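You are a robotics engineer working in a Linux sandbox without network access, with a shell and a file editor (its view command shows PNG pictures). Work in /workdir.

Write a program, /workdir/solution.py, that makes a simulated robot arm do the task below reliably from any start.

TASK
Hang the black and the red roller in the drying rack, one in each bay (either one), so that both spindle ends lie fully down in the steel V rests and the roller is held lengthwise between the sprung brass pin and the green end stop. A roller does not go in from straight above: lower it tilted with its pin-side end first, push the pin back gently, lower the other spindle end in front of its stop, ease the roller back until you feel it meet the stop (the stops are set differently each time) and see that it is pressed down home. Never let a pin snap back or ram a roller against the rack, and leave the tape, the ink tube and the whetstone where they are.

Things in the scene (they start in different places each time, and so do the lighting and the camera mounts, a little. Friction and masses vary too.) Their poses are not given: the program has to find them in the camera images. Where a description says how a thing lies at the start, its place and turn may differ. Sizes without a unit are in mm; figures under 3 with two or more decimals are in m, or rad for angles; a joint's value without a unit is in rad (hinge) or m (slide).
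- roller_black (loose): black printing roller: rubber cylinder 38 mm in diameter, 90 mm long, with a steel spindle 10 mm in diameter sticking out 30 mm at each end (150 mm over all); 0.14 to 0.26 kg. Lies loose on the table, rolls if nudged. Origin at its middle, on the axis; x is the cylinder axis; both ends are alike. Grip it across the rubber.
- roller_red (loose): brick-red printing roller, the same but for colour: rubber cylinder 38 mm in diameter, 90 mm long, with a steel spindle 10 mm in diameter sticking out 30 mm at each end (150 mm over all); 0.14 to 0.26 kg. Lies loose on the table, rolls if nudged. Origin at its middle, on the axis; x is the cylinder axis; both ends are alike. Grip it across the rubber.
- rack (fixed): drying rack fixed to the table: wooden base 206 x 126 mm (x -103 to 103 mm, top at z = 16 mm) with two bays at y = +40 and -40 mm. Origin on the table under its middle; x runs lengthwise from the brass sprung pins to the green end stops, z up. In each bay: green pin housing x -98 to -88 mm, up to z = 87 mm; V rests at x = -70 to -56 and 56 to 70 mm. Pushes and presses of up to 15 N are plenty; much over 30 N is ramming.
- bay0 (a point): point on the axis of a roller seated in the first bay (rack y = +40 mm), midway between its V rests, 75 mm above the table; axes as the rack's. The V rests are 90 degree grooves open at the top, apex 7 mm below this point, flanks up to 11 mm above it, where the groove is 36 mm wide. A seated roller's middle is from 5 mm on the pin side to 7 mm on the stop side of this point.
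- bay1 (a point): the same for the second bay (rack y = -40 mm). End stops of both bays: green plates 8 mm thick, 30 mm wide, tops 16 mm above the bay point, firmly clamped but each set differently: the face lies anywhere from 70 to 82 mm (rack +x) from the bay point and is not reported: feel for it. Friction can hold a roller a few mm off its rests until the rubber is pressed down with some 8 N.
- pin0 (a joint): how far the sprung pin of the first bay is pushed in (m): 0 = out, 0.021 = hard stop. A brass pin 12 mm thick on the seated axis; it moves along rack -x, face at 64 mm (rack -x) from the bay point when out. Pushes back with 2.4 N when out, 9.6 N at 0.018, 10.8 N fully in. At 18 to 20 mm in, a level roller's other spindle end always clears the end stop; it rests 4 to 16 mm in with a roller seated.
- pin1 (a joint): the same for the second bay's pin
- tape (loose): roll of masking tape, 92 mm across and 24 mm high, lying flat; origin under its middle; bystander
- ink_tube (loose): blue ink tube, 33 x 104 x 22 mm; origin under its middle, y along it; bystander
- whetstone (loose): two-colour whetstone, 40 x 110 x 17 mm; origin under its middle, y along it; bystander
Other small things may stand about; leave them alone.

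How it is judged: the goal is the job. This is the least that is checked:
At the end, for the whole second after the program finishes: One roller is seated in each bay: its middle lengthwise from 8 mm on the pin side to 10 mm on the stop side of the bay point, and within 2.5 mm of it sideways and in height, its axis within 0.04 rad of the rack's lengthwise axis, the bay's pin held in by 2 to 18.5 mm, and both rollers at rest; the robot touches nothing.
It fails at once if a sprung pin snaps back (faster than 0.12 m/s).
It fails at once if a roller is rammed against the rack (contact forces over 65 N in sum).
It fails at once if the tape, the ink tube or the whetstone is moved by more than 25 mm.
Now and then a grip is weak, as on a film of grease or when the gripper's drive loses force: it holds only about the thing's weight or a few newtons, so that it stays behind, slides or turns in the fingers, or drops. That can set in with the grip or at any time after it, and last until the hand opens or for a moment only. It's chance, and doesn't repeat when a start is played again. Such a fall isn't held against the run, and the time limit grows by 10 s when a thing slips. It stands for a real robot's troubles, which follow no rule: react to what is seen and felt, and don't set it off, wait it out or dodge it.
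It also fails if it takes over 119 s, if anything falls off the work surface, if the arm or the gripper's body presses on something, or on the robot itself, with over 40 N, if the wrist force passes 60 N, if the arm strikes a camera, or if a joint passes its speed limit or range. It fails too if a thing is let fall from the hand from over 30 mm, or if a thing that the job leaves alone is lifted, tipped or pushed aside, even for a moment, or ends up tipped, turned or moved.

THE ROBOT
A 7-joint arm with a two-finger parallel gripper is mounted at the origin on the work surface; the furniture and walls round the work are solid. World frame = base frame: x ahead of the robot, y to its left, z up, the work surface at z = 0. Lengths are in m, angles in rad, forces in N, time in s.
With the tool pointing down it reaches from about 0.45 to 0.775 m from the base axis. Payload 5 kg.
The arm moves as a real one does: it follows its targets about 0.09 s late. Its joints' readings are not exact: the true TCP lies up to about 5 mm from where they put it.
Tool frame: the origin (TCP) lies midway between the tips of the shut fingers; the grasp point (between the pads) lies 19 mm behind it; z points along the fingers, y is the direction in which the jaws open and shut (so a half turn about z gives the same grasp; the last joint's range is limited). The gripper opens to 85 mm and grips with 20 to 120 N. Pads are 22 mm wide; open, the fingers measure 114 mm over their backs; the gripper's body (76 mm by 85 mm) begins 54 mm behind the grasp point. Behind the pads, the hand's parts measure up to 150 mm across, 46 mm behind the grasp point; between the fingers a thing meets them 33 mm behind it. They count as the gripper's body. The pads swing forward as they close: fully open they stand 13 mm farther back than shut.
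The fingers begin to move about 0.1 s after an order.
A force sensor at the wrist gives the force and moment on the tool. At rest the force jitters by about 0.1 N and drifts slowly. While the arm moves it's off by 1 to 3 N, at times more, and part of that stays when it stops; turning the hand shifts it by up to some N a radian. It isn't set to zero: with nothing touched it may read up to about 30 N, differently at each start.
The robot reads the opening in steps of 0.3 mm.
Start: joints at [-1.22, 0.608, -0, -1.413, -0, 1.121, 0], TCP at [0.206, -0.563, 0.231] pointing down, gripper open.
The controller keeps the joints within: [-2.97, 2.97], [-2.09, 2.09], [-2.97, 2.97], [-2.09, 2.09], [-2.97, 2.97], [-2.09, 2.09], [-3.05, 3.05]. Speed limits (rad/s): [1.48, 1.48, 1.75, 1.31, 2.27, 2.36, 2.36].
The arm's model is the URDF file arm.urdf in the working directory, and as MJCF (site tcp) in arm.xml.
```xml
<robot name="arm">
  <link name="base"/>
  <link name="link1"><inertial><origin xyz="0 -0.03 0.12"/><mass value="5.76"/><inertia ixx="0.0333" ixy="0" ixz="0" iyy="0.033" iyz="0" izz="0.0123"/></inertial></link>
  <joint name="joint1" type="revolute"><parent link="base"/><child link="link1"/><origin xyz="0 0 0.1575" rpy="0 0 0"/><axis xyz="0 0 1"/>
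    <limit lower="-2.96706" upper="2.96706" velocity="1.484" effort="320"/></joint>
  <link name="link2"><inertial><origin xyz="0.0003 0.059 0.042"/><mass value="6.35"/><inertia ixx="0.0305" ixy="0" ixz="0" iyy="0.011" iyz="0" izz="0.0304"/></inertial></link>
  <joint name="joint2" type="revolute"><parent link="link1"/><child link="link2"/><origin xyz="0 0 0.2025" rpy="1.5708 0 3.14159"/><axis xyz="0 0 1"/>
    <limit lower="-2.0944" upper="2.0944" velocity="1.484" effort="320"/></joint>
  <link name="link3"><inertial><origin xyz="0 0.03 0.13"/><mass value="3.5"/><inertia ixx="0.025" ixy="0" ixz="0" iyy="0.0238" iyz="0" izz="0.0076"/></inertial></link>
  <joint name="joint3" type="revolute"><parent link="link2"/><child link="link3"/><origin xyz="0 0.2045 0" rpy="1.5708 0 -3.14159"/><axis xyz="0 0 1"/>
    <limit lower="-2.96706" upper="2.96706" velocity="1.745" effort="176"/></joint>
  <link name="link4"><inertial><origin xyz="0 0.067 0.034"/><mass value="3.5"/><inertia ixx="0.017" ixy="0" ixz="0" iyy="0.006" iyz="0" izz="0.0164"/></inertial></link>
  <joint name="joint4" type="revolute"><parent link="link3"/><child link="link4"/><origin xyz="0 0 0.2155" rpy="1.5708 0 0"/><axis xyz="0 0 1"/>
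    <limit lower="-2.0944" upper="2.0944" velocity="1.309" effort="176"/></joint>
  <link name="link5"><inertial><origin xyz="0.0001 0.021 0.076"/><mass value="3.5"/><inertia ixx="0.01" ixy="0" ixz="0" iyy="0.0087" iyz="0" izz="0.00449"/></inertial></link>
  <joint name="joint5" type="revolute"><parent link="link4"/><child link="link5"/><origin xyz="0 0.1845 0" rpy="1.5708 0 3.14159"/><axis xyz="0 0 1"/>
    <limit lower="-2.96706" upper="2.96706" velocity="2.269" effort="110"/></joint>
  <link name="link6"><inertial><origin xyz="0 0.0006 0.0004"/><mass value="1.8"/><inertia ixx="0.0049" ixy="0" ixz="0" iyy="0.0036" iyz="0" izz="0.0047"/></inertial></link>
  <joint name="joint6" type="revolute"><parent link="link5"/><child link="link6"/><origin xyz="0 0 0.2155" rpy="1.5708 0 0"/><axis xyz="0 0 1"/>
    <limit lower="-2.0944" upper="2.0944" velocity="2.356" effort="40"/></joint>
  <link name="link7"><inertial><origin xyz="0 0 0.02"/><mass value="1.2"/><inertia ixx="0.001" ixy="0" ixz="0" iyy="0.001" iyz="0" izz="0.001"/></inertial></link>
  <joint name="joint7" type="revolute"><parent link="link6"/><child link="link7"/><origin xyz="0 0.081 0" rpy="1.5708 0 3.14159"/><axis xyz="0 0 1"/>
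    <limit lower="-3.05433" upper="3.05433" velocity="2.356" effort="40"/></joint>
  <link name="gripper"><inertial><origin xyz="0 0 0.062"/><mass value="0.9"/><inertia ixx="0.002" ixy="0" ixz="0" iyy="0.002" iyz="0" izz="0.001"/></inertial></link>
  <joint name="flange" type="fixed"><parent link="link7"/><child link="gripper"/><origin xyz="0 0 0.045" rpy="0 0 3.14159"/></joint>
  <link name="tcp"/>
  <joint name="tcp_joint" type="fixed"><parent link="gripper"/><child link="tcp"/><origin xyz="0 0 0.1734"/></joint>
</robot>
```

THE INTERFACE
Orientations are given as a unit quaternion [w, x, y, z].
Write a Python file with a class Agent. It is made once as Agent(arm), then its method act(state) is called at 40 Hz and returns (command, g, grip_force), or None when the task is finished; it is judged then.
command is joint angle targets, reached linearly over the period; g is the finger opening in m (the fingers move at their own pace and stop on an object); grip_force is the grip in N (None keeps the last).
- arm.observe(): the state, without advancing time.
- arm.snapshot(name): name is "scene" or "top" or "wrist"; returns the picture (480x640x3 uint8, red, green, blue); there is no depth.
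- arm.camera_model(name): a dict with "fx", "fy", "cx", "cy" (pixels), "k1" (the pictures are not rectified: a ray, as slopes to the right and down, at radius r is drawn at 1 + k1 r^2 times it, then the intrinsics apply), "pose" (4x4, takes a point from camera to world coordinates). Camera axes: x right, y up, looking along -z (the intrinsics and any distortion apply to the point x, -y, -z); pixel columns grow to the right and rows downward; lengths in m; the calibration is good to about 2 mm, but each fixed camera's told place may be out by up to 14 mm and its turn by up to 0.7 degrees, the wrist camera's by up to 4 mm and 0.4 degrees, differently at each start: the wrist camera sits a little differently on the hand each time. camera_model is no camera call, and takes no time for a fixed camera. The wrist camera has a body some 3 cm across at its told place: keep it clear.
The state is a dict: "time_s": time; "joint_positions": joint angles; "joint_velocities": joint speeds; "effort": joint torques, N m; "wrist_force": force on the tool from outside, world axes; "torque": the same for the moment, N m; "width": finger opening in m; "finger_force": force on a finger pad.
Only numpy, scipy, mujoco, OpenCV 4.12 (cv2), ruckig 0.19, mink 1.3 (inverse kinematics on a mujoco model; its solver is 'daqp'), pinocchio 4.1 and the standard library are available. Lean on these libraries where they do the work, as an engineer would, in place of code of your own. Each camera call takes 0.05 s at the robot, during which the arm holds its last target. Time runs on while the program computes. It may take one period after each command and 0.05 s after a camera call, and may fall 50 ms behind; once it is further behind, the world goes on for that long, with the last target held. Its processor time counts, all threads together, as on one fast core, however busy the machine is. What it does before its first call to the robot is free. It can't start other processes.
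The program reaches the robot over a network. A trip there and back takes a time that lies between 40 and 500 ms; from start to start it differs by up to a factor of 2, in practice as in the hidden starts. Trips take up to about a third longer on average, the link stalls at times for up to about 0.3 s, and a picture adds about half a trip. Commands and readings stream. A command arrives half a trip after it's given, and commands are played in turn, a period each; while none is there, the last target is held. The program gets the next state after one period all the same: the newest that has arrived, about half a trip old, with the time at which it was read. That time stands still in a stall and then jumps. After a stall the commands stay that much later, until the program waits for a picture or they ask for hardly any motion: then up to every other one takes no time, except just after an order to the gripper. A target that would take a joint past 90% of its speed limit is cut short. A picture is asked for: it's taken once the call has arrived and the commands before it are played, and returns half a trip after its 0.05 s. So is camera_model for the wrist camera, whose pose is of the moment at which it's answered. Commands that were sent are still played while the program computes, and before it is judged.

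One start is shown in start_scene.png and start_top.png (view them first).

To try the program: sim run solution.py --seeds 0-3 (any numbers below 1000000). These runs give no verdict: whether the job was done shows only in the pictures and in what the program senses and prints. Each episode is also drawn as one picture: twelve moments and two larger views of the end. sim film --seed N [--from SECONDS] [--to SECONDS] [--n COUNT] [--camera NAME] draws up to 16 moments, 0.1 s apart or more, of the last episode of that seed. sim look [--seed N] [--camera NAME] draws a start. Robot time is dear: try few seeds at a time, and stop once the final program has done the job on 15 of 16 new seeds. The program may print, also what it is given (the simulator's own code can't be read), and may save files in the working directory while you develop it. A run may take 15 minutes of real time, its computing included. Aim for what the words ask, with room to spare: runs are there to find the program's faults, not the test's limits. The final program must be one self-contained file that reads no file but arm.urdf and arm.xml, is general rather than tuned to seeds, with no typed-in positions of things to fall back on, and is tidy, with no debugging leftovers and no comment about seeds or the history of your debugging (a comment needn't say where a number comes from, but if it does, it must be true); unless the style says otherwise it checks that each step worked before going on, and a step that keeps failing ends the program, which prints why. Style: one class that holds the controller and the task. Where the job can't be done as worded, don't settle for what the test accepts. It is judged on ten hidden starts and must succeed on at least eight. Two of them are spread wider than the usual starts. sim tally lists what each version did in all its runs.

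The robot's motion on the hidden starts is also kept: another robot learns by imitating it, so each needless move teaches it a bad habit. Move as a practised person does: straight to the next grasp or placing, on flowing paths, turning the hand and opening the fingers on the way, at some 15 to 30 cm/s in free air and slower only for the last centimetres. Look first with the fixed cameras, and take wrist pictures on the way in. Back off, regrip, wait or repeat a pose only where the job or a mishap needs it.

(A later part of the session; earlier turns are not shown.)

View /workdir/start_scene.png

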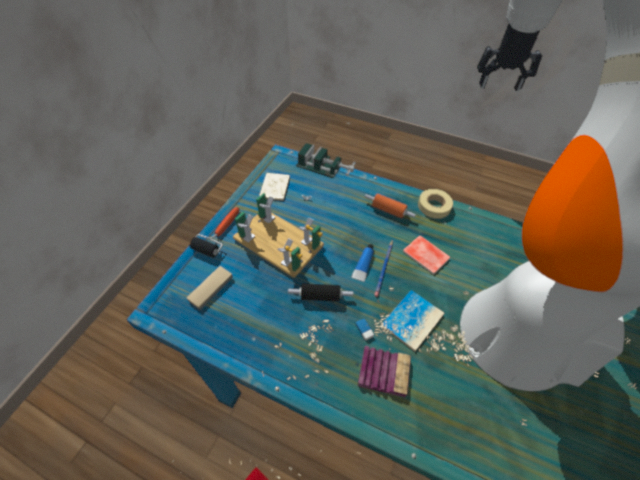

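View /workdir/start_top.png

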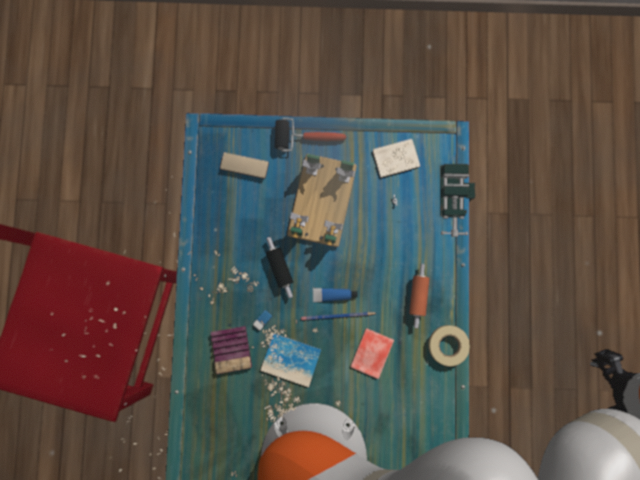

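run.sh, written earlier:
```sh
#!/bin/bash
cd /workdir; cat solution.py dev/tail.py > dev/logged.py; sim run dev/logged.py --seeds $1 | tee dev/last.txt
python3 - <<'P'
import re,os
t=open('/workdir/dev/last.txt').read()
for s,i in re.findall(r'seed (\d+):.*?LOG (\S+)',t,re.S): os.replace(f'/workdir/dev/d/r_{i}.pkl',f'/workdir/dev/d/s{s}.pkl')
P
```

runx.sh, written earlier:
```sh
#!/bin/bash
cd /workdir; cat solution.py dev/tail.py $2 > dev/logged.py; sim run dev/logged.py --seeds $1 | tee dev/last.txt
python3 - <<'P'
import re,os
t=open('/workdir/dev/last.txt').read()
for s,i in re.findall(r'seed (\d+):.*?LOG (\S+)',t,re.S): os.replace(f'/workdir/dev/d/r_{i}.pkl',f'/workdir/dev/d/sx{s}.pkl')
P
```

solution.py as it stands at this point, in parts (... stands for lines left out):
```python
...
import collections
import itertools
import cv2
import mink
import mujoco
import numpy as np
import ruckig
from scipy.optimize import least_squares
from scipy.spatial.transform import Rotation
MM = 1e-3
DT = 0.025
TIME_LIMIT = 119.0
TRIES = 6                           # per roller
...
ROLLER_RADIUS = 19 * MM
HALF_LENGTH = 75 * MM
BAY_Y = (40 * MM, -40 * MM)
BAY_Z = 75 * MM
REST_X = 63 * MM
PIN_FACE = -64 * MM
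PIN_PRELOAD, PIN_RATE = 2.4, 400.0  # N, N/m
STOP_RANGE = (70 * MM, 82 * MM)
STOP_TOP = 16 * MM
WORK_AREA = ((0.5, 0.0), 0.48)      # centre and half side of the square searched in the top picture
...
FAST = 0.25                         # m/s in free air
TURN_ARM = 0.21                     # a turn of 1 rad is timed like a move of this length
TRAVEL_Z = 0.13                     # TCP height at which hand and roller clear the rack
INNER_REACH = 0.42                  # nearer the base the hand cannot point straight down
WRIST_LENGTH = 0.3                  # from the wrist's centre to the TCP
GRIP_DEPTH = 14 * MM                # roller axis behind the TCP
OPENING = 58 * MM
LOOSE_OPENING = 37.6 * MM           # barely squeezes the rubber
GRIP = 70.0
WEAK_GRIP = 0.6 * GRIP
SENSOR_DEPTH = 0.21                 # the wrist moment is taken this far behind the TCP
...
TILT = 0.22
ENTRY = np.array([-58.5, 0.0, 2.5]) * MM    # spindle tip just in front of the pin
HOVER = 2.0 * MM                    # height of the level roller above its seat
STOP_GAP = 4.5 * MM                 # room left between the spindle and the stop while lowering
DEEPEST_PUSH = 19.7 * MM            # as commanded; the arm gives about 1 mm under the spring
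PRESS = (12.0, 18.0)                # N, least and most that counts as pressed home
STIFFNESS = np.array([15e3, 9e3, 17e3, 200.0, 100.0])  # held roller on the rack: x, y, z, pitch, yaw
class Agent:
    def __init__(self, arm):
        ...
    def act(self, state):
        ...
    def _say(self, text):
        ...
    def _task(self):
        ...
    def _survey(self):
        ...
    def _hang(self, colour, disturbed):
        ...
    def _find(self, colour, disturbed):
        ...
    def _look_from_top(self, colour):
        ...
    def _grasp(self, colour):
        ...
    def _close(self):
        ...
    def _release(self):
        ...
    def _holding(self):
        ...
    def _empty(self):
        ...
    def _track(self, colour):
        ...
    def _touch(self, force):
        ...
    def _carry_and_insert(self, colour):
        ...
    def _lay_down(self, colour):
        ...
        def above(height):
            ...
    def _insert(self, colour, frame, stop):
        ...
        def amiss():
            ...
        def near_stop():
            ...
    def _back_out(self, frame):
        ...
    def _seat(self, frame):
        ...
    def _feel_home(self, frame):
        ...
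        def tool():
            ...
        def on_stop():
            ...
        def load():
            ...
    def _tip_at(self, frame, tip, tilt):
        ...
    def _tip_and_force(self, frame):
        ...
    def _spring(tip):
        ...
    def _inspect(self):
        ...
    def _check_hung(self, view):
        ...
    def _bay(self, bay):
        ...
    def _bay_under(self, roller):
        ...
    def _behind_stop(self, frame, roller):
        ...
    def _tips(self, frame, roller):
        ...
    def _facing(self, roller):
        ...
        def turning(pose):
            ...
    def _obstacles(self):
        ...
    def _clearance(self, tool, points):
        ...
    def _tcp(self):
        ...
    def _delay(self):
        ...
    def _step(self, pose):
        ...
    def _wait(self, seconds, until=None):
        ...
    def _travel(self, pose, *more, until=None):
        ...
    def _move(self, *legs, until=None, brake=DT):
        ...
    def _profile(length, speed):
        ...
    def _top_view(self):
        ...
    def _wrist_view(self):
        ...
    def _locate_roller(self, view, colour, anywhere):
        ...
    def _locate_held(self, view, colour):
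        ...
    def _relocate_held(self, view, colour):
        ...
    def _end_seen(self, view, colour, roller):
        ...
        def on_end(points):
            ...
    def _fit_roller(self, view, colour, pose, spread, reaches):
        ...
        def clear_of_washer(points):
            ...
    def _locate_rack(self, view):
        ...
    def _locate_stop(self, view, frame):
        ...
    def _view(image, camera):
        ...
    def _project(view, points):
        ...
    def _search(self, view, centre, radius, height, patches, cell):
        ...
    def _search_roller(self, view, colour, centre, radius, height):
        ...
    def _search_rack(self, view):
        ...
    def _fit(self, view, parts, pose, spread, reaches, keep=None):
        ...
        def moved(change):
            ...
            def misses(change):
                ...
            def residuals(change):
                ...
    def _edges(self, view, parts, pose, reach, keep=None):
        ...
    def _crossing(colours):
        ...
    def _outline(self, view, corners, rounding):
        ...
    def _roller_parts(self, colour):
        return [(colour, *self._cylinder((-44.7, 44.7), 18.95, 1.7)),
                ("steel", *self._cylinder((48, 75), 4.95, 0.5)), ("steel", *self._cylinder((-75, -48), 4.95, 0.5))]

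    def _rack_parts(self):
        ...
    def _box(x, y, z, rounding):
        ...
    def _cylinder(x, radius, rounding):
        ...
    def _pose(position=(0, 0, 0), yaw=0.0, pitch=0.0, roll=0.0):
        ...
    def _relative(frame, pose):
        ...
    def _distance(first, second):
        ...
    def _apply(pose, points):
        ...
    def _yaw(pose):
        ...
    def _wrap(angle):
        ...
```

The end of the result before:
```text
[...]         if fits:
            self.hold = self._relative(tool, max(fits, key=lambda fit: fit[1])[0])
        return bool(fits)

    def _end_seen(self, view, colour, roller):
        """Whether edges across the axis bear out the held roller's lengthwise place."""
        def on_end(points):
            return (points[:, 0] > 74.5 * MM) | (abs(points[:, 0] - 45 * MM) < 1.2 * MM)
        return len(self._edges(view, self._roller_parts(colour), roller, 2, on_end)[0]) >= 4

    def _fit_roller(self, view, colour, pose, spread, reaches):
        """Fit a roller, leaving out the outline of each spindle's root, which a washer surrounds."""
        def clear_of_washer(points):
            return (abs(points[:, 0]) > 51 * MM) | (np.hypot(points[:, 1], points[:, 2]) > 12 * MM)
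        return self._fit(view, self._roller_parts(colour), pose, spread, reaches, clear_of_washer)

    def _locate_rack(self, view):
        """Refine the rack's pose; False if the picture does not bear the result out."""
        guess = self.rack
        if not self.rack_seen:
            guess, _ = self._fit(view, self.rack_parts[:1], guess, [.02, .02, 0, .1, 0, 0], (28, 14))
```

```bash
cd /workdir && sed -n 874,877p solution.py && python3 - <<'P'
for f in ('solution.py','dev/hooked.py'):
    s=open(f).read()
    a='''        return [(colour, *self._cylinder((-44.7, 44.7), 18.95, 1.7)),'''
    L=[l for l in s.splitlines() if len(l)>120 and '_dbg' not in l]; print(L)
P
```

```text
                flank = axis @ self._pose([x, 0, -7.07 * MM], yaw, roll=np.pi / 4)
                shapes.append(("steel", flank, self._box((-7, 7), (0, 26.7), (-3, 0), 0.3)))
            parts += [(material, self._apply(pose, corners), rounding) for material, pose, (corners, rounding) in shapes]
        return parts
['            parts += [(material, self._apply(pose, corners), rounding) for material, pose, (corners, rounding) in shapes]']
['            parts += [(material, self._apply(pose, corners), rounding) for material, pose, (corners, rounding) in shapes]']
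```

```bash
cd /workdir && sed -i 's/            parts += \[(material, self._apply(pose, corners), rounding) for material, pose, (corners, rounding) in shapes\]/            parts += [(name, self._apply(pose, corners), rounding) for name, pose, (corners, rounding) in shapes]/' solution.py dev/hooked.py && sim run solution.py --seeds 100-105 | tee dev/final1.txt
```

```text
seed 100: ran (30.46 s, 0.54 s of it while the program computed)
  peaks (forces smoothed over 0.04 s; joint_speed as a share of its limit): {'wrist_N': 15.16, 'joint_speed': 0.42}
  printed:
     14.3 s: the red roller is pressed home in bay 1
     27.3 s: the black roller is pressed home in bay 0
     29.0 s: both rollers are seated
seed 101: ran (34.37 s, 0.52 s of it while the program computed)
  peaks (forces smoothed over 0.04 s; joint_speed as a share of its limit): {'wrist_N': 16.77, 'joint_speed': 0.41}
  printed:
     17.2 s: the black roller is pressed home in bay 1
     31.2 s: the red roller is pressed home in bay 0
     32.9 s: both rollers are seated
seed 102: ran (42.62 s, 0.82 s of it while the program computed)
  peaks (forces smoothed over 0.04 s; joint_speed as a share of its limit): {'wrist_N': 16.57, 'joint_speed': 0.62}
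  printed:
     16.9 s: the black roller is pressed home in bay 1
     22.7 s: the red roller did not stay put in the fingers
     39.4 s: the red roller is pressed home in bay 0
     41.1 s: both rollers are seated
seed 103: ran (31.97 s, 0.51 s of it while the program computed)
  peaks (forces smoothed over 0.04 s; joint_speed as a share of its limit): {'wrist_N': 16.48, 'joint_speed': 0.56}
  printed:
     14.5 s: the red roller is pressed home in bay 1
     28.8 s: the black roller is pressed home in bay 0
     30.5 s: both rollers are seated
seed 104: ran (38.94 s, 0.87 s of it while the program computed)
  peaks (forces smoothed over 0.04 s; joint_speed as a share of its limit): {'wrist_N': 18.71, 'joint_speed': 0.43}
  printed:
     15.1 s: the red roller is pressed home in bay 1
     20.3 s: the black roller did not stay put in the fingers
     35.7 s: the black roller is pressed home in bay 0
     37.4 s: both rollers are seated
seed 105: ran (36.67 s, 1.02 s of it while the program computed)
  peaks (forces smoothed over 0.04 s; joint_speed as a share of its limit): {'wrist_N': 15.86, 'joint_speed': 0.46}
  printed:
      5.4 s: the black roller did not stay put in the fingers
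     19.8 s: the black roller is pressed home in bay 1
     33.6 s: the red roller is pressed home in bay 0
     35.2 s: both rollers are seated
seed 100 drawn, picture: /workdir/pics/film_46_100.png
seed 101 drawn, picture: /workdir/pics/film_46_101.png
seed 102 drawn, picture: /workdir/pics/film_46_102.png
seed 103 drawn, picture: /workdir/pics/film_46_103.png
seed 104 drawn, picture: /workdir/pics/film_46_104.png
seed 105 drawn, picture: /workdir/pics/film_46_105.png
6 run
```

View /workdir/pics/film_46_102.png

```bash
cd /workdir && sim film --seed 102 --from 19.5 --to 27 --n 16 --camera wrist; sim film --seed 104 --from 18 --to 25 --n 16 --camera wrist
```

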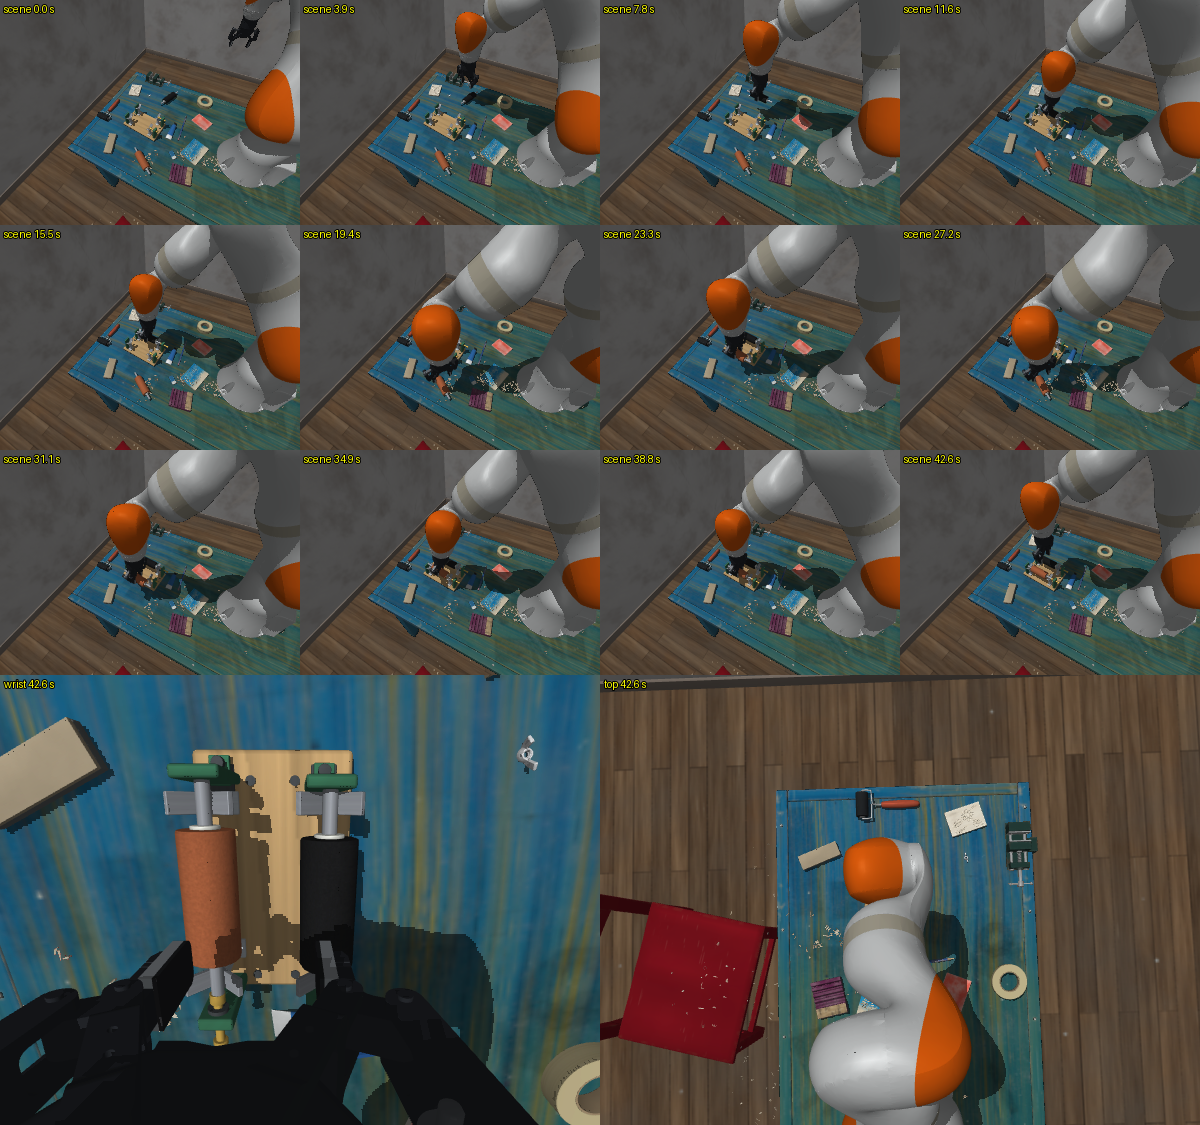

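```text
picture: /workdir/pics/part_2_102.png
picture: /workdir/pics/part_3_104.png
```

View /workdir/pics/part_2_102.png

View /workdir/pics/part_3_104.png

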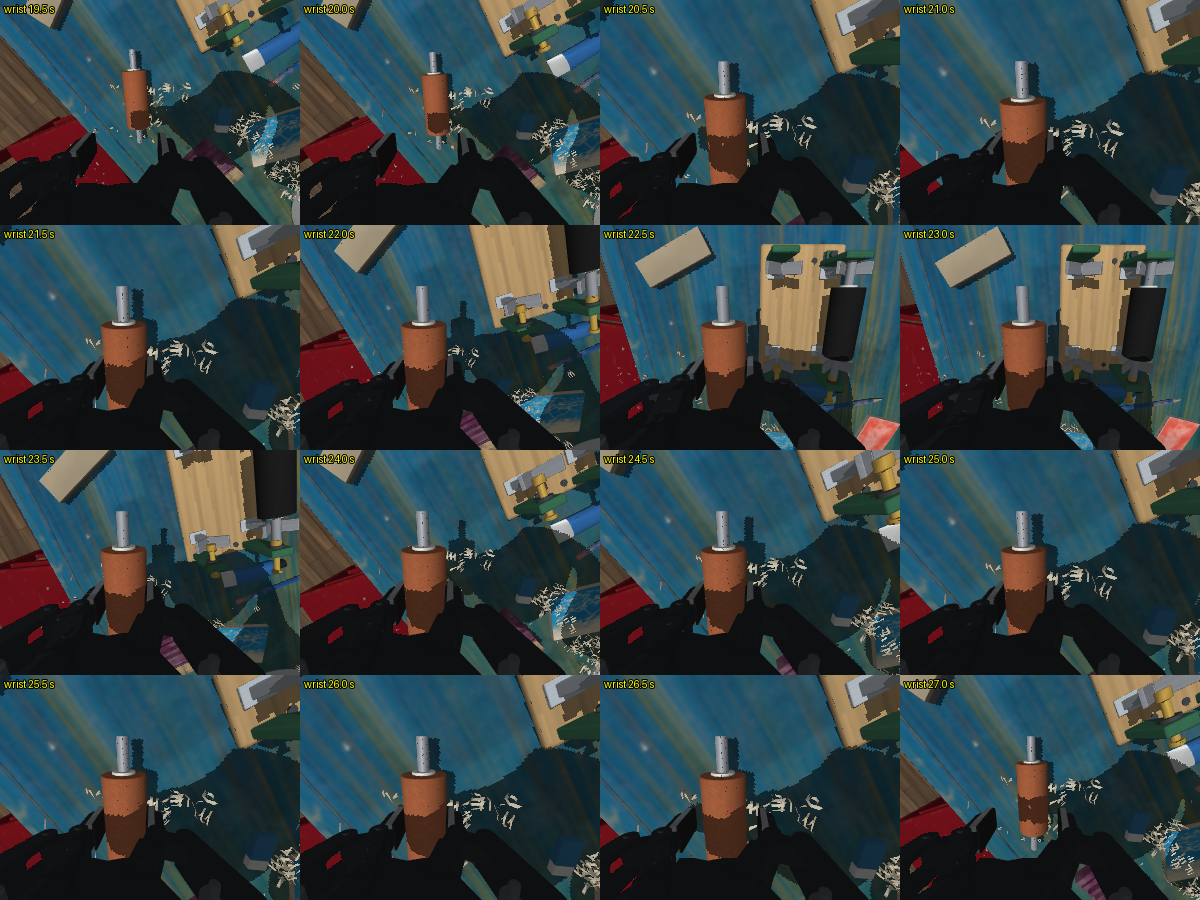

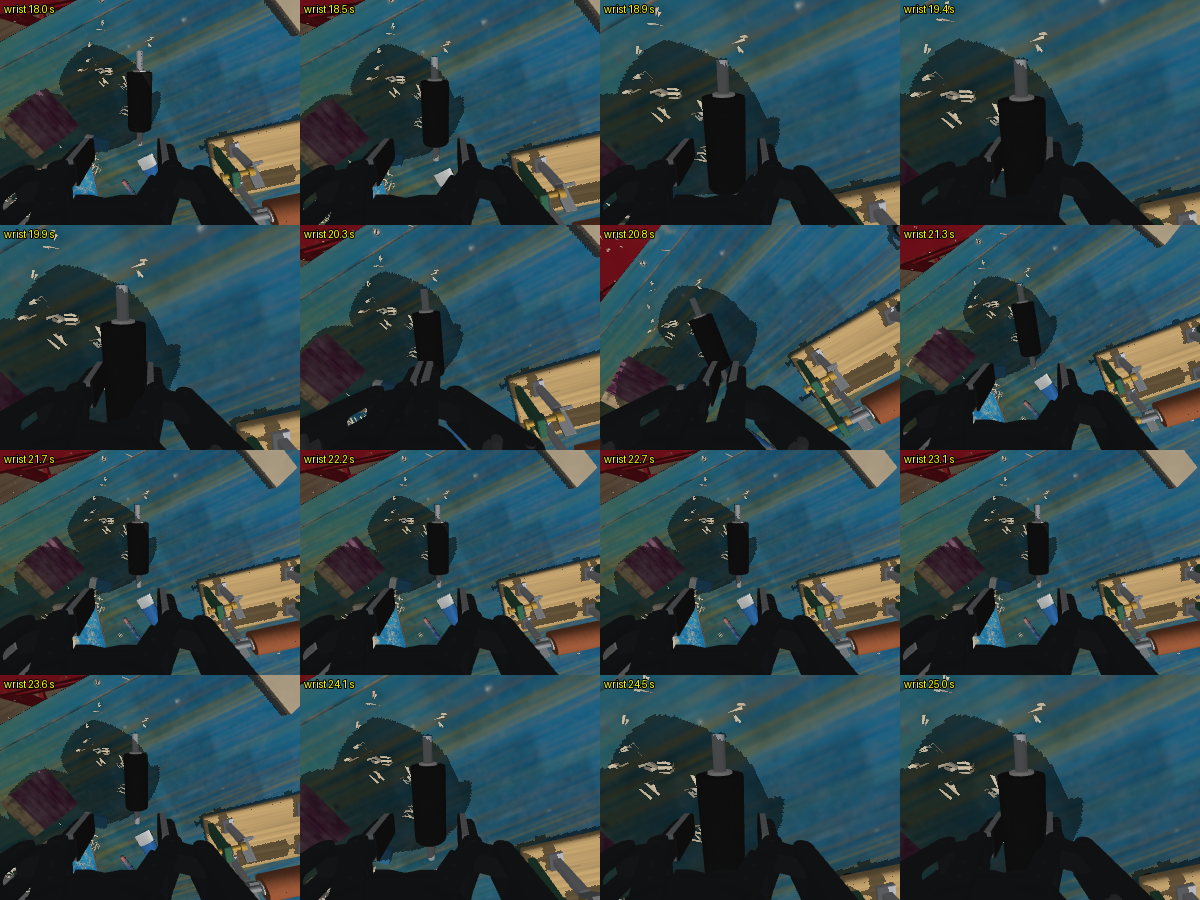

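```bash
cd /workdir && sed -i 's#cat solution.py#cat dev/hooked.py#' dev/run.sh dev/runx.sh && dev/run.sh 102 | cut -c1-170
```

```text
seed 102: ran (33.92 s, 0.48 s of it while the program computed)
  peaks (forces smoothed over 0.04 s; joint_speed as a share of its limit): {'wrist_N': 16.32, 'joint_speed': 0.62}
  printed:
    LOG 221483174_3816
      3.4 s: roller black [ 0.4726 -0.2126  0.0148] 109 [ 0.488 -0.2    0.019]
      3.4 s: grasp 0.01 -1.0 [0.01, 0.01, 0.01, 0.01, 0.01, 0.01, 0.01]
      8.0 s: held [-0.8859  0.5422 -4.2062] [ 0.0074 -0.0009] 84 free [-0.8935  0.5045 -4.2401] [ 0.0095 -0.0125] 84
      8.0 s: rack [522.1877  29.4182  -6.3456] [-0.0059  0.0034 -0.0846] 269 was [522.3017  29.9208   0.    ] -0.0853
      8.0 s: stop 71.1895 24 [(71.2, 24), (71.2, 24), (72.1, 15), (79.0, 0), (82.0, 0)]
     12.7 s: surplus 1.3202 2.1034
     16.9 s: seated [-7.166   0.0583 12.5475  0.1577  0.0183] [ 0.9829 -0.1901 -1.8391  1.3372  1.1421] 1.0 8.9675
     16.9 s: the black roller is pressed home in bay 1
     19.5 s: roller red [0.4306 0.2219 0.0148] 87 [0.4286 0.2234 0.019 ]
     19.5 s: grasp 0.01 -1.0 [0.01, 0.01, 0.01, 0.01, 0.01, 0.01, 0.01]
     22.7 s: held [-0.6603  0.113  -4.5538] [ 0.0032 -0.0008] 91 free [-0.6588  0.0951 -4.504 ] [ 0.0039 -0.0039] 91
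     22.7 s: rack [524.5731  28.6872  -4.5784] [-0.0087  0.0012 -0.0867] 285 was [522.1877  29.4182  -6.3456] -0.0846
     22.7 s: stop 77.649 18 [(72.4, 6), (72.5, 7), (77.6, 18), (77.7, 18), (82.0, 0)]
     27.1 s: surplus 0.6859 1.1777
     30.8 s: seated [-7.089  -0.3582 12.2283  0.2159 -0.0089] [-1.2525 -0.1179 -3.1698  0.6425  0.7832] 1.0 7.4798
     30.8 s: the red roller is pressed home in bay 0
     32.4 s: rack [523.2766  28.3002  -5.1393] [-0.0088  0.0011 -0.0892] 214 was [524.5731  28.6872  -4.5784] -0.0867
     32.4 s: check black [-3.253  -0.7738 -0.3804] [-0.0028 -0.0294] 89 -0.4454 -0.7383
     32.4 s: check red [ 2.119  -0.574   0.5042] [ 0.0067 -0.0139] 88 0.641 -0.4158
     32.4 s: both rollers are seated
seed 102 drawn, picture: /workdir/pics/film_47_102.png
1 run
```

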